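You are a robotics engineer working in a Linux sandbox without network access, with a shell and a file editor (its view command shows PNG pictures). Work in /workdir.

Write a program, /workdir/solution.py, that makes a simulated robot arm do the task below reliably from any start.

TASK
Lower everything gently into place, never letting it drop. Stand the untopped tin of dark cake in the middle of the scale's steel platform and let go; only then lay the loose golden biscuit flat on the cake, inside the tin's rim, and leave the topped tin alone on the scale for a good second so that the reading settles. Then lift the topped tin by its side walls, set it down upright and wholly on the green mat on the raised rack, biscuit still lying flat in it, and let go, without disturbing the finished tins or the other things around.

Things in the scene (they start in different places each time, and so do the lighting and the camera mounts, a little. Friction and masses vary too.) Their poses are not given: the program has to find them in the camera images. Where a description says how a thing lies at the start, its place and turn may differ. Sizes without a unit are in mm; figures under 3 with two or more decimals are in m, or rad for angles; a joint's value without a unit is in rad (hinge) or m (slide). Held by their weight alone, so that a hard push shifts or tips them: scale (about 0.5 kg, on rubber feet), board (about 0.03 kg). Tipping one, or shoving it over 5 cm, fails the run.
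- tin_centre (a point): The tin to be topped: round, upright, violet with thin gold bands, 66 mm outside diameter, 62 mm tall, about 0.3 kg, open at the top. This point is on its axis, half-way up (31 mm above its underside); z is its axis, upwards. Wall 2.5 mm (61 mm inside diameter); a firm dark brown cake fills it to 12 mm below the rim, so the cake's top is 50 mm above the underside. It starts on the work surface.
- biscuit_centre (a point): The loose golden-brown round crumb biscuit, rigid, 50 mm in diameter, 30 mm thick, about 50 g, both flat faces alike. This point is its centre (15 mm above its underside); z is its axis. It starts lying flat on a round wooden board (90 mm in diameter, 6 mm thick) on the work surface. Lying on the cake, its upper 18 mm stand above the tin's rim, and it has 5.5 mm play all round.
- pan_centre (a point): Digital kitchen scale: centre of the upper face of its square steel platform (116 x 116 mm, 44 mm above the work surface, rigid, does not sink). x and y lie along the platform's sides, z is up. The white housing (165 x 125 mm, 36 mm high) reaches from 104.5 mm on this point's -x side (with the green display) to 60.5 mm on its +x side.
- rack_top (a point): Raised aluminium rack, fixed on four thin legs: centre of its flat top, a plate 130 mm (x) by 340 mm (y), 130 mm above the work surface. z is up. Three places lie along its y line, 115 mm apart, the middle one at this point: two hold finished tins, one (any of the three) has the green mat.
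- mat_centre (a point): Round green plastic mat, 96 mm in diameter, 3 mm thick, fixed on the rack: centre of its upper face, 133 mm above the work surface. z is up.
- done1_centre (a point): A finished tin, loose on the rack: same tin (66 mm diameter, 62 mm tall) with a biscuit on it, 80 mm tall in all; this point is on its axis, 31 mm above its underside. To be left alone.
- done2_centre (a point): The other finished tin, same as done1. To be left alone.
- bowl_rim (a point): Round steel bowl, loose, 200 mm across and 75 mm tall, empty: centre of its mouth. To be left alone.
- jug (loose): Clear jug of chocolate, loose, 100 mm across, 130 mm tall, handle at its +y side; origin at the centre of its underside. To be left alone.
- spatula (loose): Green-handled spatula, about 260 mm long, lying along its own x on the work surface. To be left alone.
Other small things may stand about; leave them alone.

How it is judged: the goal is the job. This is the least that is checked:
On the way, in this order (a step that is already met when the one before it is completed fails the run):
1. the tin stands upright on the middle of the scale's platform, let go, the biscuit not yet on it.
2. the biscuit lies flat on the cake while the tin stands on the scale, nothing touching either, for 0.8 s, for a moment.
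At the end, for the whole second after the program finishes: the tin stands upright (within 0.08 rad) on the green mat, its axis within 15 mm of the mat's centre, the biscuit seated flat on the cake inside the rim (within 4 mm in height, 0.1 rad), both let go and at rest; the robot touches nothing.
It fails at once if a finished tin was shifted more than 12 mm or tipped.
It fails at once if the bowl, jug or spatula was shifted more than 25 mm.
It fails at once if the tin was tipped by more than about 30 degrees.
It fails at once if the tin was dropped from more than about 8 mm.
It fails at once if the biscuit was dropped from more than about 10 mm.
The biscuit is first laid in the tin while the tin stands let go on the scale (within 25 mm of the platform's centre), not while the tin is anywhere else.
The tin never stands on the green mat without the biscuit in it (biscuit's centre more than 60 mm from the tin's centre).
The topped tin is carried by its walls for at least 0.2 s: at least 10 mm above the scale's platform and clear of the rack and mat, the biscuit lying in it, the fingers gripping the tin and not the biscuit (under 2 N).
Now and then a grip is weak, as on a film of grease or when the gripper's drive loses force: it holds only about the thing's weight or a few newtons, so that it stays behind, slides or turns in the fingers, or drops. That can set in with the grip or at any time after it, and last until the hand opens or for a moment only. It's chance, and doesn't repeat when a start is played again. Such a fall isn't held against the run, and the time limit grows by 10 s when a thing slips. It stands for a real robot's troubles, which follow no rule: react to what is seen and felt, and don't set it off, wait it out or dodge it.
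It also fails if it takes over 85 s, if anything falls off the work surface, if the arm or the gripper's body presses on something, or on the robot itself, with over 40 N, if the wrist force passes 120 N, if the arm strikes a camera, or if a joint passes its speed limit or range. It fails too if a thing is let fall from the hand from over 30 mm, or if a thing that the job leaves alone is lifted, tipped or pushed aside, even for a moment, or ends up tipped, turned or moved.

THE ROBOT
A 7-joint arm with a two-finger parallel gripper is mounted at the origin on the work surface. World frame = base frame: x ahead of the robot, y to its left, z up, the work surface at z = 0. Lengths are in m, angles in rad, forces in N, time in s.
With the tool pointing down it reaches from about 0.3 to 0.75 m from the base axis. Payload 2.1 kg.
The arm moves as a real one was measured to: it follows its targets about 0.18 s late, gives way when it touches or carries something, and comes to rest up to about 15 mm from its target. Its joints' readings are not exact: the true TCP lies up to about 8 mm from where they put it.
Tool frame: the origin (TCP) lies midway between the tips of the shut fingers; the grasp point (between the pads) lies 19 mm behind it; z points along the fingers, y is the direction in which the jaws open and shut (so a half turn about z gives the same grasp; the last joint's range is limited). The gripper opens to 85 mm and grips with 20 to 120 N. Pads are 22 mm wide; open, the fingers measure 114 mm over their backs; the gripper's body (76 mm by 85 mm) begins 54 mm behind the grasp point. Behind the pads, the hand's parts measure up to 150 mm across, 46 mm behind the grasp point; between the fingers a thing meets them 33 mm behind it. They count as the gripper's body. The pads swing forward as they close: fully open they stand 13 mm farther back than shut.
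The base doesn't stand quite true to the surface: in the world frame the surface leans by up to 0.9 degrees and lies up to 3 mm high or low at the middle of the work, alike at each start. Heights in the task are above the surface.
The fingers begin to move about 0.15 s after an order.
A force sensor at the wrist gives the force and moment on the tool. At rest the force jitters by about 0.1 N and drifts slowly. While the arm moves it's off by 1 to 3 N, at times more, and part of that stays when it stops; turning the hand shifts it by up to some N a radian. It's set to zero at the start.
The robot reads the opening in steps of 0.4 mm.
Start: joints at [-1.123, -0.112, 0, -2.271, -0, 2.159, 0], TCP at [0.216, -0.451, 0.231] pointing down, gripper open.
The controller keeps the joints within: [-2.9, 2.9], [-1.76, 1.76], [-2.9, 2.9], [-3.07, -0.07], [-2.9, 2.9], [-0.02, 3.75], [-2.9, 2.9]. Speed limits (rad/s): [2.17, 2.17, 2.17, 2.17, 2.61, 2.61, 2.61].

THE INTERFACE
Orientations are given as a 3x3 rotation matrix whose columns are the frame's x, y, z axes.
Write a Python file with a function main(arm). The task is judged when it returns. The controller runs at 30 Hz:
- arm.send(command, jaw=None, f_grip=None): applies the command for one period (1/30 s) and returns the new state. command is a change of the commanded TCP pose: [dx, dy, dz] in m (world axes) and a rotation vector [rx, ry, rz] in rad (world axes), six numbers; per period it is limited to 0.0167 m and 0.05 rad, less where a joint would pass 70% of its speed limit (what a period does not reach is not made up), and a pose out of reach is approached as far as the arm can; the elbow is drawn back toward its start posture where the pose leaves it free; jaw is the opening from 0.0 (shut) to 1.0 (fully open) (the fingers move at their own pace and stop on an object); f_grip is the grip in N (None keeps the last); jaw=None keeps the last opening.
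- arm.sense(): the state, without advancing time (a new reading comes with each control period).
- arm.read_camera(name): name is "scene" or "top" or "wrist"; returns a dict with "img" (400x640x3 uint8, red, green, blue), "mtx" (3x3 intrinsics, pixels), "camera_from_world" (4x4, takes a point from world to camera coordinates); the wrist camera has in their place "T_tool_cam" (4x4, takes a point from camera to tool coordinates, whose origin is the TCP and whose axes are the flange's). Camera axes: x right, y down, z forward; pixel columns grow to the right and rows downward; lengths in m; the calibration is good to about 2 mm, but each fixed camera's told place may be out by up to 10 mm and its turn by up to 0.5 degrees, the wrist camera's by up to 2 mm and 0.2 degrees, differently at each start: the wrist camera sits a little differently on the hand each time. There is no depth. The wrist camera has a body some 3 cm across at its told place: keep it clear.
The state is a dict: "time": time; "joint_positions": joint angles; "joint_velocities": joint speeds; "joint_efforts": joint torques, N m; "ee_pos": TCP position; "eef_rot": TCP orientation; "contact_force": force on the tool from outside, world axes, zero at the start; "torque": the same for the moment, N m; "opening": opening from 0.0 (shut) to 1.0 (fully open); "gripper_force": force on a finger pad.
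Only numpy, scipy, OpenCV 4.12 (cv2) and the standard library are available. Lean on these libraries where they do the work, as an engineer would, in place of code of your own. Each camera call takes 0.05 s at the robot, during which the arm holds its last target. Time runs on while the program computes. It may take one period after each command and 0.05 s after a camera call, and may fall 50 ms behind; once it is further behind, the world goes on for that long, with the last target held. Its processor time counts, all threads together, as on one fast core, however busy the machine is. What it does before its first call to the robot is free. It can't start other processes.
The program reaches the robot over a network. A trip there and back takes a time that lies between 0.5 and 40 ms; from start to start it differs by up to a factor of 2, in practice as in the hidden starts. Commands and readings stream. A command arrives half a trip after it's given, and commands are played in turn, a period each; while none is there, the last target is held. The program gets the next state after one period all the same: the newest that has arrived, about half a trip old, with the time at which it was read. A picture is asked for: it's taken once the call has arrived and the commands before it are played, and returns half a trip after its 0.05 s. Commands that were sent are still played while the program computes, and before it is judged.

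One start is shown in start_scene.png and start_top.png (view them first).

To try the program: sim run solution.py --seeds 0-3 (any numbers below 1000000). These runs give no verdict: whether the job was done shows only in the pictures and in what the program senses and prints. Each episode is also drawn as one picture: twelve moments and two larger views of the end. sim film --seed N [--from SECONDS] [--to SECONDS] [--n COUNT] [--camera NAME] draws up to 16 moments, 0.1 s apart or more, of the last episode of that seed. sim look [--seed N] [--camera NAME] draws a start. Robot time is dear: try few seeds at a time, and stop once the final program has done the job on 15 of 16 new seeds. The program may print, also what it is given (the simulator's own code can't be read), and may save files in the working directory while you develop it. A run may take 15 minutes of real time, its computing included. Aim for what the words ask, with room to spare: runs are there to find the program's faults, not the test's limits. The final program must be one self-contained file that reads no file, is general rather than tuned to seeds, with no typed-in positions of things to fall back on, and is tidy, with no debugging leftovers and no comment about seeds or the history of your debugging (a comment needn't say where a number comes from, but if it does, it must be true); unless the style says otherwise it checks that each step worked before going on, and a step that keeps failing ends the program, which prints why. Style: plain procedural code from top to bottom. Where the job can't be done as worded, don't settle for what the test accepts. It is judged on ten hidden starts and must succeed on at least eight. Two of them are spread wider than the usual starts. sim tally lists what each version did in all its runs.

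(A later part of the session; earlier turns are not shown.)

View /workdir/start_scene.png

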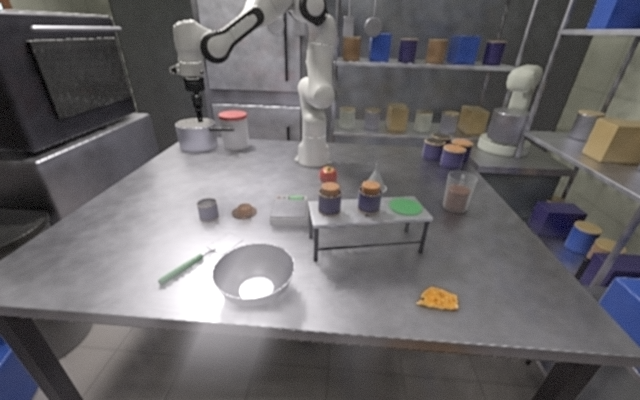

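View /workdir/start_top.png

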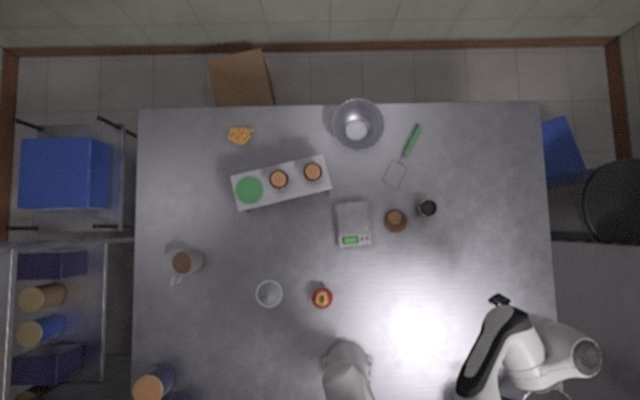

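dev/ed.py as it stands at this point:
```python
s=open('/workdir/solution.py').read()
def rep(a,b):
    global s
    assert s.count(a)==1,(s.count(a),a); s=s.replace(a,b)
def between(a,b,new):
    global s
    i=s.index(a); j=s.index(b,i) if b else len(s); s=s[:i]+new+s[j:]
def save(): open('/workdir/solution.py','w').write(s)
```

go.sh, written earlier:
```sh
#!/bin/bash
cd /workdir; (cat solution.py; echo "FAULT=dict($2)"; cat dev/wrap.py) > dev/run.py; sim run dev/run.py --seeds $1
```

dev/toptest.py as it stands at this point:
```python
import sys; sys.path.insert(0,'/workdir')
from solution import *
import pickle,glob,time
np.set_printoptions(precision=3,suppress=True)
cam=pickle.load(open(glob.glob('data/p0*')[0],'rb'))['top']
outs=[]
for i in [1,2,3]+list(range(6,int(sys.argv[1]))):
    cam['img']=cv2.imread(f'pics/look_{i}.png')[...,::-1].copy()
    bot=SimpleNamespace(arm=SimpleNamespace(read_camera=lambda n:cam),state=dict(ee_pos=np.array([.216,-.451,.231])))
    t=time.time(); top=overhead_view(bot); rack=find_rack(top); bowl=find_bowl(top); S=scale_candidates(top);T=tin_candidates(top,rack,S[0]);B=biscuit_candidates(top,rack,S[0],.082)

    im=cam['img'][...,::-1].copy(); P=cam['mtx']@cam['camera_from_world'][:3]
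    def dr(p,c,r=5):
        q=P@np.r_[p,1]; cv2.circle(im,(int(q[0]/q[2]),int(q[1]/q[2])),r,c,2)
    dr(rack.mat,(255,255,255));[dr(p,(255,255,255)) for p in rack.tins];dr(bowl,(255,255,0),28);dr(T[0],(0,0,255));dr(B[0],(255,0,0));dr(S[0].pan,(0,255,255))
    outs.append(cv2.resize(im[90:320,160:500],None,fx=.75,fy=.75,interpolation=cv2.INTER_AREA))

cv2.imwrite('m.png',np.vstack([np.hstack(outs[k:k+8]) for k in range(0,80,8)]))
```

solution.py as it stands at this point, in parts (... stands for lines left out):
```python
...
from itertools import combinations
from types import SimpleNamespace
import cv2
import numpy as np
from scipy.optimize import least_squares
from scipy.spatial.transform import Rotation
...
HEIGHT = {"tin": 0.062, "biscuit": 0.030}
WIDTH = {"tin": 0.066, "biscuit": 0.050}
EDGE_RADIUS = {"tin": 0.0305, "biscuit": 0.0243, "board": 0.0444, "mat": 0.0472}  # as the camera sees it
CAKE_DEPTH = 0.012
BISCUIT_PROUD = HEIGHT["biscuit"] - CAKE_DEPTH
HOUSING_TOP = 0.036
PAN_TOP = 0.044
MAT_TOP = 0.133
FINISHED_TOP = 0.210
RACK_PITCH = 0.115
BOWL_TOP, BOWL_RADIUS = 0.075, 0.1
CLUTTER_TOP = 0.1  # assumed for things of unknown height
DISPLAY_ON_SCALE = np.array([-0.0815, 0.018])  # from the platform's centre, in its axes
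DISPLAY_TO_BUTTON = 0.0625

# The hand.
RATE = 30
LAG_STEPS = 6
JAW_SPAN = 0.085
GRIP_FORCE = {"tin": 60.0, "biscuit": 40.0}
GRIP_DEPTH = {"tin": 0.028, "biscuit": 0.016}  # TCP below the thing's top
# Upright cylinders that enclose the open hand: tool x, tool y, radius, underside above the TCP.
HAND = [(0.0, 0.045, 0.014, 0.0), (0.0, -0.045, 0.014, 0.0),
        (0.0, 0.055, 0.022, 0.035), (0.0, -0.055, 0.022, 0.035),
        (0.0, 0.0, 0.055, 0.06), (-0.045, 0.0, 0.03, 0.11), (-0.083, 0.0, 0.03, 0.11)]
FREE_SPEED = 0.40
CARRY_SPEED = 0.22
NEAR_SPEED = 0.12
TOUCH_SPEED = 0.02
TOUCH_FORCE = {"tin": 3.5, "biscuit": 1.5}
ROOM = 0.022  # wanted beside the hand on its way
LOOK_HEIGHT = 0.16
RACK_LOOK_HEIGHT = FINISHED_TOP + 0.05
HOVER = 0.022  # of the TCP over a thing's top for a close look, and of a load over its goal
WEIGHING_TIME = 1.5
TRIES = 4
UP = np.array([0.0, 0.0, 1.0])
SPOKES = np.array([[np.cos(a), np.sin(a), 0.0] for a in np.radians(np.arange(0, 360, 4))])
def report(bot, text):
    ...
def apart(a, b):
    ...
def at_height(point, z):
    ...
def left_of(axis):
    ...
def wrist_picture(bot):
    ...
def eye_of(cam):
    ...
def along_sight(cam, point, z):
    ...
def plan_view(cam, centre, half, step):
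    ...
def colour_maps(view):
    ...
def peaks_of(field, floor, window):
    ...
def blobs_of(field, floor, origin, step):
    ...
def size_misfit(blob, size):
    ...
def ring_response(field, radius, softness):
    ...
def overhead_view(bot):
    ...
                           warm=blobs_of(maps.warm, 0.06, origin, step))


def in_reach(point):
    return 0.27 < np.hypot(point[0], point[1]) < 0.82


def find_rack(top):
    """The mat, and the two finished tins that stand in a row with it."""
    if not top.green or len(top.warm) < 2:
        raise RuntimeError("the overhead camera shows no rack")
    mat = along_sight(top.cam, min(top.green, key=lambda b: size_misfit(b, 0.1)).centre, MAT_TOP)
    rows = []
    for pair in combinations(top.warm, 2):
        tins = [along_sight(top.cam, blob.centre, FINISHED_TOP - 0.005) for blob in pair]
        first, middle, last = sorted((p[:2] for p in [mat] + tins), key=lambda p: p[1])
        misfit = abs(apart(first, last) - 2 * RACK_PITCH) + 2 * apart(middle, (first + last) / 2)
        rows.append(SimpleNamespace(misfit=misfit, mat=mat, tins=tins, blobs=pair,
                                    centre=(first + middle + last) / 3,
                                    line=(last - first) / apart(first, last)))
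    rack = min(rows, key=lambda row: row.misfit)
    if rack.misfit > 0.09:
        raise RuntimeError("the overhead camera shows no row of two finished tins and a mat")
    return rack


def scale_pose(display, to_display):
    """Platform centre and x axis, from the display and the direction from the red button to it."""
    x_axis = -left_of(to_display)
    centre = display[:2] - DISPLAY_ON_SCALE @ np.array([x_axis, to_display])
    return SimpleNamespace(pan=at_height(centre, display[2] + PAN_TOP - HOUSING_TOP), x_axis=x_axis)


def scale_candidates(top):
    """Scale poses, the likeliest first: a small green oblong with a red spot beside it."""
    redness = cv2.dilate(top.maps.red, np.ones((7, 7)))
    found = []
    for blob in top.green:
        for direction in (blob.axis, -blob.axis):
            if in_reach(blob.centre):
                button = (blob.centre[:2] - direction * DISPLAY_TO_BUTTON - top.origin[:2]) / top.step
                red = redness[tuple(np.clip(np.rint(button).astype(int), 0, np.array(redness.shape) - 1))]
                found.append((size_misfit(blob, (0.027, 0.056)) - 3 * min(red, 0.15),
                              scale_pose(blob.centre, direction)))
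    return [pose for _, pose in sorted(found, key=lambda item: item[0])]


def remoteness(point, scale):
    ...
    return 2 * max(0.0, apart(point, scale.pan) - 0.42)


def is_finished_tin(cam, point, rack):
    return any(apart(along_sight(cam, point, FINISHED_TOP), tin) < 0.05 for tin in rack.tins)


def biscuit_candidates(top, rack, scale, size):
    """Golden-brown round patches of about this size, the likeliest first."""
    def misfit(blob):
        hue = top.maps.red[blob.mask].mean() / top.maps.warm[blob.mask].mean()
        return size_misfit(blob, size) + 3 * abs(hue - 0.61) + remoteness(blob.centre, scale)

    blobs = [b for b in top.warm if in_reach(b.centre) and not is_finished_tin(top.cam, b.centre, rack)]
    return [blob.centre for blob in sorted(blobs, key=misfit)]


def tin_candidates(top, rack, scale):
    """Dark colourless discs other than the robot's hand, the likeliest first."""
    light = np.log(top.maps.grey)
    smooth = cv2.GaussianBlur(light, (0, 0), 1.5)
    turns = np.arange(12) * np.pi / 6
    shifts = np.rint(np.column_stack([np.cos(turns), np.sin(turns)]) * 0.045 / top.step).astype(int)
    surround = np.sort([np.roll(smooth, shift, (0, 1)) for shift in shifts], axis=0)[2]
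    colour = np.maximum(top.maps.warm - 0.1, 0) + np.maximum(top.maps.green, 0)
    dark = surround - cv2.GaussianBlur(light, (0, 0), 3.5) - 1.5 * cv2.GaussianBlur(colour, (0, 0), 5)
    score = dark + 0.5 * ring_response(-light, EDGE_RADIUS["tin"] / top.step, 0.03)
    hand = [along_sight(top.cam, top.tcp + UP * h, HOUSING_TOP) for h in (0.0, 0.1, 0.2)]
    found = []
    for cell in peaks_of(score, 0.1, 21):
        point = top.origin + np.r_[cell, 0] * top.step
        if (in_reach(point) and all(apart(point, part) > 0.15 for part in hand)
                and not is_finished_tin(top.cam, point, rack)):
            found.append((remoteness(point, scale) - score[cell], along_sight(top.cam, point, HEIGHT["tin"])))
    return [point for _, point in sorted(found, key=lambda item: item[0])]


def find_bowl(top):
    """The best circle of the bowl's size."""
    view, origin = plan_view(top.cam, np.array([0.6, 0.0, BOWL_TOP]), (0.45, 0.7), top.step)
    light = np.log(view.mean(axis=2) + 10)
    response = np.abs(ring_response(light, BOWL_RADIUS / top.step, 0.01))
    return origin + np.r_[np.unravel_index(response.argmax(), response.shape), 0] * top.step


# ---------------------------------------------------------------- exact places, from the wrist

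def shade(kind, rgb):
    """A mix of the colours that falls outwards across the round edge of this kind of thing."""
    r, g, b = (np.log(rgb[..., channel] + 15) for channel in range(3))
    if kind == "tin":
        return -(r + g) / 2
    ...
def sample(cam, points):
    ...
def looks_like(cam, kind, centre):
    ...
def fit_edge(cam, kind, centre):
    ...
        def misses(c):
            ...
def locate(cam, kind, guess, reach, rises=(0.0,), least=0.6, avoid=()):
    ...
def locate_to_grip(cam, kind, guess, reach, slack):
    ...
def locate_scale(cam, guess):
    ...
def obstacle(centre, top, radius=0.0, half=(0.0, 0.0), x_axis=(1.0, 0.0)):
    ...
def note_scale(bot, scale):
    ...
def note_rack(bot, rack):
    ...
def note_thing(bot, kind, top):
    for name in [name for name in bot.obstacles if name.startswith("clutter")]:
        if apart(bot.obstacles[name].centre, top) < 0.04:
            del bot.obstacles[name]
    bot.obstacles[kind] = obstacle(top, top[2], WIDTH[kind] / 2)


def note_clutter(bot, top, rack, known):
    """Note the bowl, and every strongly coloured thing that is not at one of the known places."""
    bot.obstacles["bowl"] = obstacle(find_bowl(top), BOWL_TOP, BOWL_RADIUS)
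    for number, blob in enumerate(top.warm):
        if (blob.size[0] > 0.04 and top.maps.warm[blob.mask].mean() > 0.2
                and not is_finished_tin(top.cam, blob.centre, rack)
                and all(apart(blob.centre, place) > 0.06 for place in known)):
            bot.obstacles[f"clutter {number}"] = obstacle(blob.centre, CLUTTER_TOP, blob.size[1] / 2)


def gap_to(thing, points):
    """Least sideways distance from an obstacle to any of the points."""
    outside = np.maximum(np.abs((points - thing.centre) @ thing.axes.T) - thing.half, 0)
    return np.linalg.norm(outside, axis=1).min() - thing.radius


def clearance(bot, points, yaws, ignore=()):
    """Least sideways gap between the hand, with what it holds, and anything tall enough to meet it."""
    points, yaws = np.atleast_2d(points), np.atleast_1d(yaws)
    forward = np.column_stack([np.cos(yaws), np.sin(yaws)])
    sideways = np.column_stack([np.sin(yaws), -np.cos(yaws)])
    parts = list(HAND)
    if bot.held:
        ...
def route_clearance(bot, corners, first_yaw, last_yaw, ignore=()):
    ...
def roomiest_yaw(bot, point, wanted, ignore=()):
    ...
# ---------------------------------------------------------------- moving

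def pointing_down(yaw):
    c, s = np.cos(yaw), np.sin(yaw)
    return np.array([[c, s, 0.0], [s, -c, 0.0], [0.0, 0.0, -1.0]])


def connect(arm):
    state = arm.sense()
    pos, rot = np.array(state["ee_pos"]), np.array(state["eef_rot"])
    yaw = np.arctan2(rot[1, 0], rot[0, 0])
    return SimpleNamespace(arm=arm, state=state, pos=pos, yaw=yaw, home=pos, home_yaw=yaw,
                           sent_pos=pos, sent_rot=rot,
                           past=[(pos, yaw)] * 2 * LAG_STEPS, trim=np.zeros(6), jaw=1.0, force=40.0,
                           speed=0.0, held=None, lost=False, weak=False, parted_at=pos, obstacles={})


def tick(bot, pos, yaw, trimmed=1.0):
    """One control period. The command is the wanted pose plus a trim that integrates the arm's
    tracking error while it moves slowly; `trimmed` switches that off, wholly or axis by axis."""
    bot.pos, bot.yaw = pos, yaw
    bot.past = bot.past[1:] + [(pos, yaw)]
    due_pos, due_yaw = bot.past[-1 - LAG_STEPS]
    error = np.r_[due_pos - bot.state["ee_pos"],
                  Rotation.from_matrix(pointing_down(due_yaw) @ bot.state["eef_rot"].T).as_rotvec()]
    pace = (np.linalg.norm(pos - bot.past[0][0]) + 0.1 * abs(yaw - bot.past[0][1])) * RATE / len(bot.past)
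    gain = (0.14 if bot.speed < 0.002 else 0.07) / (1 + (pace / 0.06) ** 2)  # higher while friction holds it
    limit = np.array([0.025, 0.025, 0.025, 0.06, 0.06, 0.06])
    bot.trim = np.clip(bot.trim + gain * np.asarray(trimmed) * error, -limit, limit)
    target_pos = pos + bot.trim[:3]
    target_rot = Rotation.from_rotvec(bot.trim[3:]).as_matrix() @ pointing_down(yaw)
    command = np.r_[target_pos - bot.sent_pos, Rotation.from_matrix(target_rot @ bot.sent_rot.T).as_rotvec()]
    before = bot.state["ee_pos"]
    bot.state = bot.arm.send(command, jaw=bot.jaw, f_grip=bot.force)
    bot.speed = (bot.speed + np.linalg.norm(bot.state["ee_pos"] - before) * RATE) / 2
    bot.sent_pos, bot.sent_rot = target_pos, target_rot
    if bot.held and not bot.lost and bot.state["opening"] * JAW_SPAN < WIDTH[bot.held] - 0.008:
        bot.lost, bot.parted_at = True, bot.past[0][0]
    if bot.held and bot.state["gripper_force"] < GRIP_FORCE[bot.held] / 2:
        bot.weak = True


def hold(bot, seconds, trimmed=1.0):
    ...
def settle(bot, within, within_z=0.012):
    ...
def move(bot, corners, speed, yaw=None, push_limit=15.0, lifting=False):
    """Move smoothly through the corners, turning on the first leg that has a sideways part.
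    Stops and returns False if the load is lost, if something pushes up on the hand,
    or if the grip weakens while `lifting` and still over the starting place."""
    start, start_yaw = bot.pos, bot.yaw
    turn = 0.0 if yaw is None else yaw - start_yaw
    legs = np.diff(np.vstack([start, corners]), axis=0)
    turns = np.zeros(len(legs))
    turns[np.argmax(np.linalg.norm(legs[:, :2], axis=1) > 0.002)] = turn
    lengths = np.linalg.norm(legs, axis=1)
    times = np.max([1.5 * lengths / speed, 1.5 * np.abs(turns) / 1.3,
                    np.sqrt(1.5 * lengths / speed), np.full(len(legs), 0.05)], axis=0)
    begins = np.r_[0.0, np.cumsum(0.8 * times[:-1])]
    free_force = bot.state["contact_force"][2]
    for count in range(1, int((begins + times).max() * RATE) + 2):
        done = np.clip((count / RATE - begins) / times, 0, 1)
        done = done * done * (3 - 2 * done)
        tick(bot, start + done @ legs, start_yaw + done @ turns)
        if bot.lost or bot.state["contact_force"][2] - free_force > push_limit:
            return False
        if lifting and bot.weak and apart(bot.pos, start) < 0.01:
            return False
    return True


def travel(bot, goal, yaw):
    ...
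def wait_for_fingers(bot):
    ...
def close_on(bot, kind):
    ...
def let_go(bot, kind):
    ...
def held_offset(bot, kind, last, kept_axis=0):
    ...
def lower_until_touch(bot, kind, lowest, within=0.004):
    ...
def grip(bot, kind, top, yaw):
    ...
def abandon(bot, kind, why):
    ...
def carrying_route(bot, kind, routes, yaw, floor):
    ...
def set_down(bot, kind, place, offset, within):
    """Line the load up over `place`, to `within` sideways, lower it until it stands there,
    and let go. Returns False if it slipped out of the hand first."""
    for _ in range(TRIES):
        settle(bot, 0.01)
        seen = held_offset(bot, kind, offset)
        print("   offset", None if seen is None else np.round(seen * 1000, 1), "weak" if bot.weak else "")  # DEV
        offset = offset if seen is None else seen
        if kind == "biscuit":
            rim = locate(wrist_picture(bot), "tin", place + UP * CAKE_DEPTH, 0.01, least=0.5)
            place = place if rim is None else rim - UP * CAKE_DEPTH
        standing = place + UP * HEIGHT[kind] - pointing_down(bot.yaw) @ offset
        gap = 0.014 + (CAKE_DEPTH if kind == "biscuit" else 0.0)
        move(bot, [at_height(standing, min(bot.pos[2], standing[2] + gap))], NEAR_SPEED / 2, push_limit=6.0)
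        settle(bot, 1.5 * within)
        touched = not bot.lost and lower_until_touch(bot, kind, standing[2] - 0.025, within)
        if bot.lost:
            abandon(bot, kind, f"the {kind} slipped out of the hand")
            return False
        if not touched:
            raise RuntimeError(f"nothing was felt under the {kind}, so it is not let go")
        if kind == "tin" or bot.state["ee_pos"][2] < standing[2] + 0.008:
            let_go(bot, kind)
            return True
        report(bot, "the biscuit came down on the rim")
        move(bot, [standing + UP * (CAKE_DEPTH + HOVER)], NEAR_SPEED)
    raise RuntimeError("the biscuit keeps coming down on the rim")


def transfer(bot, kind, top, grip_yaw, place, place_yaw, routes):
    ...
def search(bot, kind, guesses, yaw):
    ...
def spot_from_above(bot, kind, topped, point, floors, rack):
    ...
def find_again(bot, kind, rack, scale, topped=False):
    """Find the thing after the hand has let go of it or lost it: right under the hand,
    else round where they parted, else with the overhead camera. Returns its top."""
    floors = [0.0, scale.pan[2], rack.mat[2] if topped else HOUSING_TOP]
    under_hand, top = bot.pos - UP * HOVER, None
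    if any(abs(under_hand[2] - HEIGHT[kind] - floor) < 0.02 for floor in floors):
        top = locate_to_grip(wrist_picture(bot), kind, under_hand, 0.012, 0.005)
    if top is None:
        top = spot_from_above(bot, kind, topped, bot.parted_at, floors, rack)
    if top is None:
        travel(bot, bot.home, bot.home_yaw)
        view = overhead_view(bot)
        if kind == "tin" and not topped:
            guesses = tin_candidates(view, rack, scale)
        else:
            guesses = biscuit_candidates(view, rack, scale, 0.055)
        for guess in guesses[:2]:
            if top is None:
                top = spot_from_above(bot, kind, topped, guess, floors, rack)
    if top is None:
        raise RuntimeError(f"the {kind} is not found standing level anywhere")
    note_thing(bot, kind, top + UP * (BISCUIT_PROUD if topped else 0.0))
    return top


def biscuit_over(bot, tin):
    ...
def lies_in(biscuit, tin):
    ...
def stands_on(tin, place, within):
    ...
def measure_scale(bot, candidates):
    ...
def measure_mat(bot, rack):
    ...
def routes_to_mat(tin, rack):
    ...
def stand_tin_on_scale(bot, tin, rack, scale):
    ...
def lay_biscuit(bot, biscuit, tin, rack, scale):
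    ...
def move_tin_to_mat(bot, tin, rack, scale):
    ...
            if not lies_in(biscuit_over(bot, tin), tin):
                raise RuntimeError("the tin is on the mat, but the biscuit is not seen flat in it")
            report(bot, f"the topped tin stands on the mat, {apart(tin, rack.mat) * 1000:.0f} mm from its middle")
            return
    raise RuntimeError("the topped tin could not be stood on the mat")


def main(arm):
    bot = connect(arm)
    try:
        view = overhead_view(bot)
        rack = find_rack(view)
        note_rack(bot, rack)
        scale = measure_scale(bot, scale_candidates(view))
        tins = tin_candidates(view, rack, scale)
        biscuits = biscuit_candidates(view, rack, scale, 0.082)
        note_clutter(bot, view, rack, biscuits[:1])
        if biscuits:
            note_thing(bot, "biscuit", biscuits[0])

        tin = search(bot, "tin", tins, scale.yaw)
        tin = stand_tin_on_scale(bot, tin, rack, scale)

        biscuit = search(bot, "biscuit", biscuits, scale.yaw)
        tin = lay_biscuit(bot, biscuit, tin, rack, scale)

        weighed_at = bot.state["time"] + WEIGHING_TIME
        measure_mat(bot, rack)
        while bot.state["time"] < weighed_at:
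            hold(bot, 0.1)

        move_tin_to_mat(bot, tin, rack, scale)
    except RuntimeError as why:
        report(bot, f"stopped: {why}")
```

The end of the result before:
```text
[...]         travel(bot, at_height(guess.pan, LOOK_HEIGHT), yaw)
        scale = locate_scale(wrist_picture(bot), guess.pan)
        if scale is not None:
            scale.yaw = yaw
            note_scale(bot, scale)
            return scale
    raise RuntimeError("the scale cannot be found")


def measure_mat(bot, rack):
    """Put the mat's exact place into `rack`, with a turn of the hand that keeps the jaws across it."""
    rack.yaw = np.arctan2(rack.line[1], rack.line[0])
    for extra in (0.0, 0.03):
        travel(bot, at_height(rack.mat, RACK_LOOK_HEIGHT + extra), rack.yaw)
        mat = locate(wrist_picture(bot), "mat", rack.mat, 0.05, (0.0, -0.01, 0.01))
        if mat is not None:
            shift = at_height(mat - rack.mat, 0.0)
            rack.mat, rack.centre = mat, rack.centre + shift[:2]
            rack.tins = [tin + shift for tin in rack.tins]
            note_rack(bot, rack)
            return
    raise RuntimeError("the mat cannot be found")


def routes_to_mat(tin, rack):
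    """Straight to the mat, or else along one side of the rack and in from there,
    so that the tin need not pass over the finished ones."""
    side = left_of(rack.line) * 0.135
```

```bash
cd /workdir/dev; python3 - <<'E'
import ed,re
from ed import rep,between,save
rep("turns[np.argmax(np.linalg.norm(legs[:, :2], axis=1) > 0.002)] = turn","turns[min(1, len(legs) - 1)] = turn")
rep("turning on the first leg that has a sideways part.","turning once the first (the rise) is passed.")
rep("standing[2] + 0.008:","standing[2] + 0.0065:")
between("def find_bowl","# ---------------------------------------------------------------- exact",'''def bowl_candidates(top):
    """Centres of circles of the bowl's size, the clearest first."""
    view, origin = plan_view(top.cam, np.array([0.6, 0.0, BOWL_TOP]), (0.45, 0.7), top.step)
    response = np.abs(ring_response(np.log(view.mean(axis=2) + 10), BOWL_RADIUS / top.step, 0.01))
    return [origin + np.r_[cell, 0] * top.step for cell in peaks_of(response, 0.05, 15)]


''')
between("def note_clutter","def gap_to",'''def note_clutter(bot, top, rack, known):
    """Note the bowl, the spatula's handle, and other strongly coloured things away from the known places."""
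    for centre in bowl_candidates(top):
        if gap_to(bot.obstacles["rack"], centre[None, :2]) > 0.05 and all(apart(centre, p) > 0.11 for p in known):
            bot.obstacles["bowl"] = obstacle(centre, BOWL_TOP, BOWL_RADIUS)
            break
    for number, blob in enumerate(top.green):
        if blob.size[0] < 0.04 and blob.size[1] > 0.08:
            bot.obstacles[f"handle {number}"] = obstacle(blob.centre, HANDLE_TOP, blob.size[0] / 2,
                                                         (0.4 * blob.size[1], 0.0), blob.axis)
    for number, blob in enumerate(top.warm):
        if (blob.size[0] > 0.04 and top.maps.warm[blob.mask].mean() > 0.2
                and not is_finished_tin(top.cam, blob.centre, rack)
                and all(apart(blob.centre, p) > 0.06 for p in known)):
            bot.obstacles[f"clutter {number}"] = obstacle(blob.centre, CLUTTER_TOP, blob.size[1] / 2)


''')
rep("CLUTTER_TOP = 0.1  # assumed for things of unknown height","HANDLE_TOP, CLUTTER_TOP = 0.025, 0.1  # assumed: these heights are not known")
between("def main",None,'''def main(arm):
    bot = connect(arm)
    try:
        # The rough layout, while the arm is still out of the overhead camera's way.
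        overhead = overhead_view(bot)
        rack = find_rack(overhead)
        scales = scale_candidates(overhead)
        tins = tin_candidates(overhead, rack, scales[0])
        biscuits = biscuit_candidates(overhead, rack, scales[0], BOARD_PATCH)
        if not tins or not biscuits:
            raise RuntimeError("the overhead camera does not show both the tin and the biscuit")
        note_rack(bot, rack)
        note_clutter(bot, overhead, rack, [scales[0].pan, tins[0], biscuits[0]])
        note_thing(bot, "biscuit", biscuits[0])

        # The tin goes onto the scale.
        scale = measure_scale(bot, scales)
        tin = search(bot, "tin", tins, scale.yaw)
        tin = stand_tin_on_scale(bot, tin, rack, scale)

        # The biscuit goes onto the cake.
        biscuit = search(bot, "biscuit", biscuits, scale.yaw)
        tin = lay_biscuit(bot, biscuit, tin, rack, scale)

        # The reading settles while the hand looks at the mat.
        weighed_at = bot.state["time"] + WEIGHING_TIME
        measure_mat(bot, rack)
        while bot.state["time"] < weighed_at:
            hold(bot, 0.1)

        # The topped tin goes onto the mat.
        move_tin_to_mat(bot, tin, rack, scale)
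    except RuntimeError as why:
        report(bot, f"stopped: {why}")
''')
rep('''    return [pose for _, pose in sorted''','''    if not found:
        raise RuntimeError("the overhead camera shows no scale")
    return [pose for _, pose in sorted''')
rep("DISPLAY_TO_BUTTON = 0.0625\n","DISPLAY_TO_BUTTON = 0.0625\nBOARD_PATCH, BISCUIT_PATCH = 0.082, 0.055  # widths of their coloured patches from overhead\n")
rep('''        view = overhead_view(bot)
        if kind == "tin" and not topped:
            guesses = tin_candidates(view, rack, scale)
        else:
            guesses = biscuit_candidates(view, rack, scale, 0.055)''','''        overhead = overhead_view(bot)
        if kind == "tin" and not topped:
            guesses = tin_candidates(overhead, rack, scale)
        else:
            guesses = biscuit_candidates(overhead, rack, scale, BISCUIT_PATCH)''')
between("def connect","def tick",'''def connect(arm):
    """The record of the robot that all the steps share."""
    state = arm.sense()
    pos, rot = np.array(state["ee_pos"]), np.array(state["eef_rot"])
    yaw = np.arctan2(rot[1, 0], rot[0, 0])
    return SimpleNamespace(
        arm=arm, state=state, speed=0.0, home=pos, home_yaw=yaw, obstacles={},
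        pos=pos, yaw=yaw, past=[(pos, yaw)] * 2 * LAG_STEPS,  # the wanted pose, now and lately
        trim=np.zeros(6), sent_pos=pos, sent_rot=rot, jaw=1.0, force=GRIP_FORCE["tin"],  # the command
        held=None, weak=False, lost=False, parted_at=pos)  # the load


''')
rep('''switches that off, wholly or axis by axis."""''','''switches that off, wholly or axis by axis.
    Also watches the fingers for a grip that has weakened or a load that has gone."""''')
s=ed.s
# the overhead view is called `overhead`; `top` is kept for the tops of things
s=re.sub(r'\btop\.(cam|step|origin|maps|green|warm|tcp)\b',r'overhead.\1',s)
for a in ['find_rack(top','scale_candidates(top','biscuit_candidates(top','tin_candidates(top','bowl_candidates(top','note_clutter(bot, top']:
    s=s.replace(a,a[:-3]+'overhead')
ed.s=s; save()
E
cd ..; cp solution.py dev/solution_dev.py; grep -v "# DEV" dev/solution_dev.py > solution.py; wc -l solution.py; awk 'length>120{print FILENAME": "FNR": "length}' solution.py; python3 -m pyflakes solution.py 2>&1 | head; sed -n 1,300p solution.py; sed -n '/^def routes_to_mat/,/^def main/p' solution.py
```

```text
930 solution.py
"""Stand the tin on the scale, top it with the biscuit, and move it to the mat.

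The overhead camera gives the rough layout, the wrist camera the exact places,
and the force sensor says when a thing has been set down. A tin is located by
the centre of its rim, the biscuit and the mat by the centres of their top faces.
Lengths are in m, angles in rad, forces in N, times in s.
"""
from itertools import combinations
from types import SimpleNamespace

import cv2
import numpy as np
from scipy.optimize import least_squares
from scipy.spatial.transform import Rotation

# Sizes of the things.
HEIGHT = {"tin": 0.062, "biscuit": 0.030}
WIDTH = {"tin": 0.066, "biscuit": 0.050}
EDGE_RADIUS = {"tin": 0.0305, "biscuit": 0.0243, "board": 0.0444, "mat": 0.0472}  # as the camera sees it
CAKE_DEPTH = 0.012
BISCUIT_PROUD = HEIGHT["biscuit"] - CAKE_DEPTH
HOUSING_TOP = 0.036
PAN_TOP = 0.044
MAT_TOP = 0.133
FINISHED_TOP = 0.210
RACK_PITCH = 0.115
BOWL_TOP, BOWL_RADIUS = 0.075, 0.1
HANDLE_TOP, CLUTTER_TOP = 0.025, 0.1  # assumed: these heights are not known
DISPLAY_ON_SCALE = np.array([-0.0815, 0.018])  # from the platform's centre, in its axes
DISPLAY_TO_BUTTON = 0.0625
BOARD_PATCH, BISCUIT_PATCH = 0.082, 0.055  # widths of their coloured patches from overhead

# The hand.
RATE = 30
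LAG_STEPS = 6
JAW_SPAN = 0.085
GRIP_FORCE = {"tin": 60.0, "biscuit": 40.0}
GRIP_DEPTH = {"tin": 0.028, "biscuit": 0.016}  # TCP below the thing's top
# Upright cylinders that enclose the open hand: tool x, tool y, radius, underside above the TCP.
HAND = [(0.0, 0.045, 0.014, 0.0), (0.0, -0.045, 0.014, 0.0),
        (0.0, 0.055, 0.022, 0.035), (0.0, -0.055, 0.022, 0.035),
        (0.0, 0.0, 0.055, 0.06), (-0.045, 0.0, 0.03, 0.11), (-0.083, 0.0, 0.03, 0.11)]

FREE_SPEED = 0.40
CARRY_SPEED = 0.22
NEAR_SPEED = 0.12
TOUCH_SPEED = 0.02
TOUCH_FORCE = {"tin": 3.5, "biscuit": 1.5}
ROOM = 0.022  # wanted beside the hand on its way
LOOK_HEIGHT = 0.16
RACK_LOOK_HEIGHT = FINISHED_TOP + 0.05
HOVER = 0.022  # of the TCP over a thing's top for a close look, and of a load over its goal
WEIGHING_TIME = 1.5
TRIES = 4
UP = np.array([0.0, 0.0, 1.0])
SPOKES = np.array([[np.cos(a), np.sin(a), 0.0] for a in np.radians(np.arange(0, 360, 4))])


def report(bot, text):
    print(f"[{bot.state['time']:5.1f} s] {text}")


def apart(a, b):
    """Horizontal distance between two points."""
    return float(np.hypot(a[0] - b[0], a[1] - b[1]))


def at_height(point, z):
    return np.array([point[0], point[1], z])


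def left_of(axis):
    return np.array([-axis[1], axis[0]])


# ---------------------------------------------------------------- pictures

def wrist_picture(bot):
    cam = dict(bot.arm.read_camera("wrist"))
    bot.state = bot.arm.sense()
    tool = np.eye(4)
    tool[:3, :3], tool[:3, 3] = bot.state["eef_rot"], bot.state["ee_pos"]
    cam["camera_from_world"] = np.linalg.inv(tool @ cam["T_tool_cam"])
    return cam


def eye_of(cam):
    return np.linalg.inv(cam["camera_from_world"])[:3, 3]


def along_sight(cam, point, z):
    """The point at height z that the camera sees in the same place as `point`."""
    eye = eye_of(cam)
    return eye + (point - eye) * (z - eye[2]) / (point[2] - eye[2])


def plan_view(cam, centre, half, step):
    """The picture redrawn on the level plane through `centre`, rows along x and columns
    along y. Returns it with the world position of its first pixel."""
    origin = centre - np.array([half[0], half[1], 0.0])
    pose = cam["camera_from_world"][:3]
    warp = cam["mtx"] @ np.column_stack([pose[:, 1] * step, pose[:, 0] * step, pose @ np.r_[origin, 1]])
    size = (int(2 * half[1] / step) + 1, int(2 * half[0] / step) + 1)
    view = cv2.warpPerspective(cam["img"], warp, size, flags=cv2.INTER_LINEAR | cv2.WARP_INVERSE_MAP,
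                               borderMode=cv2.BORDER_REPLICATE)
    return view.astype(np.float32), origin


def colour_maps(view):
    """Brightness and colour strengths, white-balanced on the grey work surface."""
    tint = np.median(view[::4, ::4].reshape(-1, 3), axis=0) + 1
    r, g, b = cv2.split(cv2.GaussianBlur(view, (0, 0), 0.8) * (tint.mean() / tint))
    grey = (r + g + b) / 3 + 10
    return SimpleNamespace(grey=grey, green=(g - np.maximum(r, b)) / grey,
                           warm=(r - b) / grey, red=(r - g) / grey)


def peaks_of(field, floor, window):
    """Local maxima above `floor`, the strongest first."""
    cells = np.argwhere((field == cv2.dilate(field, np.ones((window, window)))) & (field > floor))
    return sorted(map(tuple, cells), key=lambda cell: -field[cell])


def blobs_of(field, floor, origin, step):
    """Patches of a colour map, each cut out at half its own peak."""
    smooth = cv2.GaussianBlur(field, (0, 0), 2.0)
    taken = np.zeros(field.shape, bool)
    blobs = []
    for cell in peaks_of(smooth, floor, 15):
        if taken[cell] or field[cell] <= smooth[cell] / 2:
            continue
        labels = cv2.connectedComponents((field > smooth[cell] / 2).astype(np.uint8))[1]
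        mask = labels == labels[cell]
        if mask.sum() < 10 or (taken & mask).any():
            continue
        taken |= mask
        points = np.argwhere(mask) * step
        spread, axes = np.linalg.eigh(np.cov(points.T))
        blobs.append(SimpleNamespace(centre=origin + np.r_[points.mean(axis=0), 0], mask=mask,
                                     size=4 * np.sqrt(np.abs(spread)) + 1e-4, axis=axes[:, 1]))
    return blobs


def size_misfit(blob, size):
    return np.abs(np.log(blob.size / size)).sum()


def ring_response(field, radius, softness):
    """How well the field falls outwards across a circle of `radius` pixels round each pixel."""
    field = cv2.GaussianBlur(field, (0, 0), 1.0)
    along_x, along_y = cv2.Sobel(field, -1, 0, 1) / 8, cv2.Sobel(field, -1, 1, 0) / 8
    norm = np.hypot(along_x, along_y) + softness
    x, y = np.mgrid[-int(radius) - 4:int(radius) + 5, -int(radius) - 4:int(radius) + 5]
    distance = np.hypot(x, y) + 1e-6
    ring = np.exp(-0.5 * ((distance - radius) / 1.2) ** 2)
    ring /= ring.sum() * distance
    return -(cv2.filter2D(along_x / norm, -1, ring * x, borderType=cv2.BORDER_CONSTANT)
             + cv2.filter2D(along_y / norm, -1, ring * y, borderType=cv2.BORDER_CONSTANT))


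# ---------------------------------------------------------------- the layout, from overhead

def overhead_view(bot):
    cam = bot.arm.read_camera("top")
    step = 0.003
    view, origin = plan_view(cam, np.array([0.55, 0.0, HOUSING_TOP]), (0.48, 0.65), step)
    maps = colour_maps(view)
    return SimpleNamespace(cam=cam, step=step, origin=origin, maps=maps, tcp=bot.state["ee_pos"],
                           green=blobs_of(maps.green, 0.04, origin, step),
                           warm=blobs_of(maps.warm, 0.06, origin, step))


def in_reach(point):
    return 0.27 < np.hypot(point[0], point[1]) < 0.82


def find_rack(overhead):
    """The mat, and the two finished tins that stand in a row with it."""
    if not overhead.green or len(overhead.warm) < 2:
        raise RuntimeError("the overhead camera shows no rack")
    mat = along_sight(overhead.cam, min(overhead.green, key=lambda b: size_misfit(b, 0.1)).centre, MAT_TOP)
    rows = []
    for pair in combinations(overhead.warm, 2):
        tins = [along_sight(overhead.cam, blob.centre, FINISHED_TOP - 0.005) for blob in pair]
        first, middle, last = sorted((p[:2] for p in [mat] + tins), key=lambda p: p[1])
        misfit = abs(apart(first, last) - 2 * RACK_PITCH) + 2 * apart(middle, (first + last) / 2)
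        rows.append(SimpleNamespace(misfit=misfit, mat=mat, tins=tins, blobs=pair,
                                    centre=(first + middle + last) / 3,
                                    line=(last - first) / apart(first, last)))
    rack = min(rows, key=lambda row: row.misfit)
    if rack.misfit > 0.09:
        raise RuntimeError("the overhead camera shows no row of two finished tins and a mat")
    return rack


def scale_pose(display, to_display):
    """Platform centre and x axis, from the display and the direction from the red button to it."""
    x_axis = -left_of(to_display)
    centre = display[:2] - DISPLAY_ON_SCALE @ np.array([x_axis, to_display])
    return SimpleNamespace(pan=at_height(centre, display[2] + PAN_TOP - HOUSING_TOP), x_axis=x_axis)


def scale_candidates(overhead):
    """Scale poses, the likeliest first: a small green oblong with a red spot beside it."""
    redness = cv2.dilate(overhead.maps.red, np.ones((7, 7)))
    found = []
    for blob in overhead.green:
        for direction in (blob.axis, -blob.axis):
            if in_reach(blob.centre):
                button = (blob.centre[:2] - direction * DISPLAY_TO_BUTTON - overhead.origin[:2]) / overhead.step
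                red = redness[tuple(np.clip(np.rint(button).astype(int), 0, np.array(redness.shape) - 1))]
                found.append((size_misfit(blob, (0.027, 0.056)) - 3 * min(red, 0.15),
                              scale_pose(blob.centre, direction)))
    if not found:
        raise RuntimeError("the overhead camera shows no scale")
    return [pose for _, pose in sorted(found, key=lambda item: item[0])]


def remoteness(point, scale):
    """A penalty on candidates that lie far from the scale, where the work is done."""
    return 2 * max(0.0, apart(point, scale.pan) - 0.42)


def is_finished_tin(cam, point, rack):
    return any(apart(along_sight(cam, point, FINISHED_TOP), tin) < 0.05 for tin in rack.tins)


def biscuit_candidates(overhead, rack, scale, size):
    """Golden-brown round patches of about this size, the likeliest first."""
    def misfit(blob):
        hue = overhead.maps.red[blob.mask].mean() / overhead.maps.warm[blob.mask].mean()
        return size_misfit(blob, size) + 3 * abs(hue - 0.61) + remoteness(blob.centre, scale)

    blobs = [b for b in overhead.warm if in_reach(b.centre) and not is_finished_tin(overhead.cam, b.centre, rack)]
    return [blob.centre for blob in sorted(blobs, key=misfit)]


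def tin_candidates(overhead, rack, scale):
    """Dark colourless discs other than the robot's hand, the likeliest first."""
    light = np.log(overhead.maps.grey)
    smooth = cv2.GaussianBlur(light, (0, 0), 1.5)
    turns = np.arange(12) * np.pi / 6
    shifts = np.rint(np.column_stack([np.cos(turns), np.sin(turns)]) * 0.045 / overhead.step).astype(int)
    surround = np.sort([np.roll(smooth, shift, (0, 1)) for shift in shifts], axis=0)[2]
    colour = np.maximum(overhead.maps.warm - 0.1, 0) + np.maximum(overhead.maps.green, 0)
    dark = surround - cv2.GaussianBlur(light, (0, 0), 3.5) - 1.5 * cv2.GaussianBlur(colour, (0, 0), 5)
    score = dark + 0.5 * ring_response(-light, EDGE_RADIUS["tin"] / overhead.step, 0.03)
    hand = [along_sight(overhead.cam, overhead.tcp + UP * h, HOUSING_TOP) for h in (0.0, 0.1, 0.2)]
    found = []
    for cell in peaks_of(score, 0.1, 21):
        point = overhead.origin + np.r_[cell, 0] * overhead.step
        if (in_reach(point) and all(apart(point, part) > 0.15 for part in hand)
                and not is_finished_tin(overhead.cam, point, rack)):
            found.append((remoteness(point, scale) - score[cell], along_sight(overhead.cam, point, HEIGHT["tin"])))
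    return [point for _, point in sorted(found, key=lambda item: item[0])]


def bowl_candidates(overhead):
    """Centres of circles of the bowl's size, the clearest first."""
    view, origin = plan_view(overhead.cam, np.array([0.6, 0.0, BOWL_TOP]), (0.45, 0.7), overhead.step)
    response = np.abs(ring_response(np.log(view.mean(axis=2) + 10), BOWL_RADIUS / overhead.step, 0.01))
    return [origin + np.r_[cell, 0] * overhead.step for cell in peaks_of(response, 0.05, 15)]


# ---------------------------------------------------------------- exact places, from the wrist

def shade(kind, rgb):
    """A mix of the colours that falls outwards across the round edge of this kind of thing."""
    r, g, b = (np.log(rgb[..., channel] + 15) for channel in range(3))
    if kind == "tin":
        return -(r + g) / 2
    if kind == "board":
        return 2 * (r - b)
    if kind == "biscuit":
        return np.clip((r - b - 0.1) / 0.35, 0, 1) * (g - 3.0)
    return 2 * g - r - b


def sample(cam, points):
    """The picture's colours at a 2-D array of world points."""
    projection = cam["mtx"] @ cam["camera_from_world"][:3]
    pixels = points @ projection[:, :3].T + projection[:, 3]
    pixels = (pixels[..., :2] / pixels[..., 2:]).astype(np.float32)
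    return cv2.remap(cam["img"], pixels, None, cv2.INTER_LINEAR,
                     borderMode=cv2.BORDER_REPLICATE).astype(np.float32)


def looks_like(cam, kind, centre):
    """Whether the colours in and round a fitted circle suit this kind of thing."""
    radius = EDGE_RADIUS[kind]
    inside = sample(cam, centre + SPOKES[:, None] * np.linspace(0.2, 0.8, 4)[:, None] * radius)
    r, g, b = np.log(np.median(inside, axis=(0, 1)) + 15)
    if kind == "mat":
        return g - max(r, b) > 0.1
    if kind != "tin":
        return r - b > 0.25 and r - g > 0.1
    within, rim = np.log(sample(cam, centre + SPOKES * (radius + np.array([-0.002, 0.0013]))[:, None, None]) + 15)
    bright_gold = (np.median(rim[:, 0] - rim[:, 2]) > 0.04
                   and np.median(rim[:, 0]) > np.percentile(within[:, 0], 25) + 0.3)
    return bright_gold and g < r + 0.03
def routes_to_mat(tin, rack):
    """Straight to the mat, or else along one side of the rack and in from there,
    so that the tin need not pass over the finished ones."""
    side = left_of(rack.line) * 0.135
    across, along = (tin[:2] - rack.centre) @ np.array([left_of(rack.line), rack.line]).T
    if np.linalg.norm(rack.mat[:2] + side) < 0.32 or (across < -0.09 and along > -0.17):
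        side = -side
    abreast = rack.centre + rack.line * np.clip(along, -0.17, 0.17)
    return [[rack.mat], [abreast + side, rack.mat[:2] + side, rack.mat]]


def stand_tin_on_scale(bot, tin, rack, scale):
    for _ in range(TRIES):
        transfer(bot, "tin", tin, bot.yaw, scale.pan, scale.yaw, [[scale.pan]])
        tin = find_again(bot, "tin", rack, scale)
        if stands_on(tin, scale.pan, 0.01):
            report(bot, f"the tin stands on the scale, {apart(tin, scale.pan) * 1000:.0f} mm from its middle")
            return tin
    raise RuntimeError("the tin could not be stood on the scale")


def lay_biscuit(bot, biscuit, tin, rack, scale):
    yaw = bot.yaw
    for _ in range(TRIES):
        placed = transfer(bot, "biscuit", biscuit, yaw, tin - UP * CAKE_DEPTH, scale.yaw, [[tin]])
        biscuit = None
        if apart(bot.pos, tin) < 0.08:
            if apart(bot.pos, tin) > 0.015 or bot.pos[2] > tin[2] + 0.05:
                travel(bot, tin + UP * (BISCUIT_PROUD + HOVER), scale.yaw)
            seen = locate(wrist_picture(bot), "tin", tin, 0.01, least=0.45)
            tin = tin if seen is None else seen
            biscuit = biscuit_over(bot, tin)
            if placed and lies_in(biscuit, tin):
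                del bot.obstacles["biscuit"]
                note_thing(bot, "tin", tin + UP * BISCUIT_PROUD)
                report(bot, f"the biscuit lies on the cake, {apart(biscuit, tin) * 1000:.0f} mm from its middle")
                return tin
        if biscuit is None:
            biscuit, yaw = find_again(bot, "biscuit", rack, scale), bot.yaw
        else:
            report(bot, "the biscuit may lie askew on the tin; laying it again")
            yaw = yaw - np.pi / 2 if yaw > 0 else yaw + np.pi / 2  # the jaws straighten it one way only
    raise RuntimeError("the biscuit could not be laid flat on the cake")


def move_tin_to_mat(bot, tin, rack, scale):
    yaw = scale.yaw
    for _ in range(TRIES):
        transfer(bot, "tin", tin, yaw, rack.mat, rack.yaw, routes_to_mat(tin, rack))
        tin, yaw = find_again(bot, "tin", rack, scale, topped=True), bot.yaw
        if stands_on(tin, rack.mat, 0.009):
            if not lies_in(biscuit_over(bot, tin), tin):
                raise RuntimeError("the tin is on the mat, but the biscuit is not seen flat in it")
            report(bot, f"the topped tin stands on the mat, {apart(tin, rack.mat) * 1000:.0f} mm from its middle")
            return
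    raise RuntimeError("the topped tin could not be stood on the mat")


def main(arm):
```

```bash
cd /workdir; cp dev/solution_dev.py solution.py; cd dev; python3 - <<'E'
from ed import *
rep('''        rows.append(SimpleNamespace(misfit=misfit, mat=mat, tins=tins, blobs=pair,
''','''        misfit += 0.02 * sum(golden_misfit(overhead, blob, FINISHED_PATCH) for blob in pair)
        rows.append(SimpleNamespace(misfit=misfit, mat=mat, tins=tins,
''')
rep("rack.misfit > 0.09","rack.misfit > 0.12")
rep("BOARD_PATCH, BISCUIT_PATCH = 0.082, 0.055  # widths of their coloured patches from overhead","BOARD_PATCH, BISCUIT_PATCH, FINISHED_PATCH = 0.082, 0.055, 0.064  # widths of their colour from overhead")
rep('''def find_rack(''','''def golden_misfit(overhead, blob, size):
    """How unlike a round golden-brown patch of this size the blob is."""
    hue = overhead.maps.red[blob.mask].mean() / overhead.maps.warm[blob.mask].mean()
    return size_misfit(blob, size) + 3 * abs(hue - 0.61)


def find_rack(''')
between("    def misfit(blob):","    blobs = [b for b in overhead.warm if in_reach","")
rep('''    return [blob.centre for blob in sorted(blobs, key=misfit)]''','''    blobs.sort(key=lambda b: golden_misfit(overhead, b, size) + remoteness(b.centre, scale))
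    return [blob.centre for blob in blobs]''')
save()
E
cd ..; cp solution.py dev/solution_dev.py
cat > dev/toptest2.py <<'E'
import sys; sys.path.insert(0,'/workdir')
from solution import *
import pickle,glob
cam=pickle.load(open(glob.glob('data/p0*')[0],'rb'))['top']; rows=[]
for i in [1,2,3]+list(range(6,83)):
    cam['img']=cv2.imread(f'pics/look_{i}.png')[...,::-1].copy()
    bot=SimpleNamespace(arm=SimpleNamespace(read_camera=lambda n:cam),state=dict(ee_pos=np.array([.216,-.451,.231])),obstacles={},held=None)
    o=overhead_view(bot); r=find_rack(o); S=scale_candidates(o); T=tin_candidates(o,r,S[0]); B=biscuit_candidates(o,r,S[0],BOARD_PATCH)
    note_rack(bot,r); note_clutter(bot,o,r,[S[0].pan,T[0],B[0]]); note_scale(bot,S[0]); note_thing(bot,'biscuit',B[0])
    def room(p,k):
        return clearance(bot,p,roomiest_yaw(bot,p,.5,(k,)),(k,))
    a=room(T[0]-UP*.028,'tin'); b=room(S[0].pan+UP*.034,'tin'); note_thing(bot,'tin',S[0].pan+UP*.062); c=room(B[0]-UP*.016,'biscuit')
    rows.append([r.misfit,a,b,c,bot.obstacles['bowl'].centre[0],T[0][1],B[0][1],r.line[1],len(bot.obstacles)])
rows=np.array(rows); np.set_printoptions(precision=3,suppress=True); print(rows.min(0)); print(rows.max(0))
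E
python3 dev/toptest2.py; dev/go.sh 3 "near=0.06"; dev/go.sh 7 "topped=0.12"
```

```text
[ 0.006  0.037  0.029  0.027  0.711 -0.455 -0.444  0.955 10.   ]
[ 0.031  0.275  0.241  0.292  0.87  -0.188 -0.148  1.    12.   ]
seed 3: ran (42.66 s, 1.32 s of it while the program computed)
  peaks (forces smoothed over 0.04 s; joint_speed as a share of its limit): {'wrist_N': 4.82, 'joint_speed': 0.31}
  printed:
       scale [ 0.51007855 -0.01744717  0.04755106] 0.4646299498613922
       locate tin [ 424.9 -362.5   56.9] 1.0
       locate tin [ 424.9 -361.9   57.5] 1.0
       grip [ 2.  -0.9  0.7] 64.1 66 9.3917 room 0.072
       locate tin [ 425.7 -362.5   58.4] 0.97
       locate tin [ 426.9 -362.9   73. ] 0.98
       lifted [ -0.3  -0.7 -27.3] [ -0.3  -0.8 -27.3]
       locate tin [504.4 -17.8 134.8] 0.99
       offset [ -0.3  -0.7 -27.1] 
       touch [514.2 -18.7  79.6] expected [510.7 -18. ] 82.4
       locate tin [512.8 -19.2 107.3] 1.0
    [ 18.5 s] the tin stands on the scale, 3 mm from its middle
       locate biscuit [ 518.1 -322.    36.1] 0.51
       locate board [ 528.3 -334.9    6.6] 1.0
       locate biscuit [ 520.2 -319.6   29.6] 0.7
       locate board [ 528.4 -333.     5.5] 0.84
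       grip [ 1.2 -1.3  0.3] 47.8 41 25.8167 room 0.186
       locate biscuit [ 522.7 -320.3   29.4] 0.7
       locate biscuit [ 524.2 -320.7   43.8] 0.67
       lifted [ -0.9  -0.1 -15.7] [ -0.9  -0.5 -15.5]
       INJECT near 29.4333 [ 0.51746712 -0.07573222  0.1440986 ]
       offset None weak
       locate tin [512.  -18.4 111.5] 0.54
    [ 30.0 s] the biscuit slipped out of the hand
       locate tin [513.9 -19.8 107.3] 0.79
       locate biscuit None 0.4
       over None
       locate biscuit None 0.55
       locate biscuit None 0.55
       locate biscuit None 0.55
    [ 41.1 s] stopped: the biscuit is not found standing level anywhere
    least gaps {'biscuit': (0.047, 10.5)}
    saved data/r_1799215496927.pk
seed 3 drawn, picture: /workdir/pics/film_25_3.png
1 run
seed 7: ran (65.35 s, 1.57 s of it while the program computed)
  peaks (forces smoothed over 0.04 s; joint_speed as a share of its limit): {'wrist_N': 7.84, 'joint_speed': 0.56}
  printed:
       scale [ 0.57527105 -0.14155671  0.04539864] 0.4657666628306878
       locate tin [ 408.1 -302.7   56.8] 1.0
       locate tin [ 408.1 -302.1   57.7] 1.0
       grip [ 1.9 -1.1 -0.3] 62.9 66 8.9917 room 0.091
       locate tin [ 409.  -303.6   58. ] 1.0
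       locate tin [ 409.6 -303.9   73.3] 1.0
       lifted [ -0.9  -0.1 -28.3] [ -0.9  -0.1 -28.3]
       locate tin [ 573.2 -142.8  133.5] 1.0
       offset [ -0.9  -0.1 -28. ] 
       touch [ 579.2 -143.2   83.6] expected [ 576.1 -141.2] 79.4
       locate tin [ 578.2 -144.1  105.7] 1.0
    [ 16.6 s] the tin stands on the scale, 4 mm from its middle
       locate biscuit [ 630.1 -279.8   32.7] 0.84
       locate board [ 625.5 -282.4    7.5] 0.86
       locate biscuit [ 629.9 -279.7   34.7] 0.73
       locate board [ 625.5 -281.3    5.9] 0.9
       grip [ 1.2 -0.5  0.1] 48.2 41 23.8167 room 0.057
       locate biscuit [ 630.9 -280.3   36. ] 0.9
       locate biscuit [ 630.3 -279.8   50.9] 0.92
       lifted [  0.5  -0.2 -15.9] [  0.5  -0.1 -15.8]
       locate biscuit [ 578.2 -142.8  157.2] 0.68
       offset [  0.5  -0.1 -15.8] 
       locate tin [ 578.4 -144.5  105.8] 0.67
       touch [ 579.6 -145.3  109.2] expected [ 578.  -144.8] 108.0
       locate tin [ 578.1 -144.5  105.6] 0.63
       locate biscuit [ 579.2 -145.9  125.8] 0.69
       over [ 1.2 -1.4 20.2]
    [ 34.3 s] the biscuit lies on the cake, 2 mm from its middle
       locate mat [604.1 162.9 139.5] 1.0
       locate tin [ 578.5 -144.3  105.9] 0.63
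       grip [ 2.3  0.9 -1. ] 62.9 65 42.8583 room 0.068
       locate tin [ 578.4 -144.6  106.3] 0.64
       locate tin [ 577.1 -145.6  121.7] 0.67
       lifted [ -2.3  -0.1 -29. ] [ -2.3  -0.1 -29.1]
       INJECT drop topped 45.875 [ 0.50581755 -0.04885551  0.19807787]
    [ 46.3 s] the tin slipped out of the hand
       locate biscuit [392.3  -4.9  80.3] 0.67
       locate tin [396.2  -5.4  62.4] 0.71
       locate tin [394.1  -3.1  67.2] 0.63
       grip [ 2.3 -0.4 -0.1] 63.3 64 54.7917 room 0.048
       locate tin [396.1  -1.8  63.9] 0.66
       locate tin [395.   -1.5  77.9] 0.64
       lifted [  0.1  -0.2 -28.2] [  0.1  -0.1 -27.9]
       locate tin [606.8 171.3 218.9] 0.61
       offset [  0.1   0.4 -36.2] 
       touch [606.  162.2 181.1] expected [603.7 162.9] 165.3
       locate tin [605.7 165.8 202.1] 0.81
       locate biscuit [603.8 159.5 221.4] 0.77
       over [-1.9 -6.3 19.3]
    [ 63.9 s] the topped tin stands on the mat, 3 mm from its middle
    least gaps {'scale': (0.057, 25.5), 'tin': (0.058, 25.5), 'finished 0': (0.044, 58.1), 'rack': (0.046, 56.8), 'finished 1': (0.04, 59.7)}
    saved data/r_1799215580326.pk
seed 7 drawn, picture: /workdir/pics/film_26_7.png
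1 run
```

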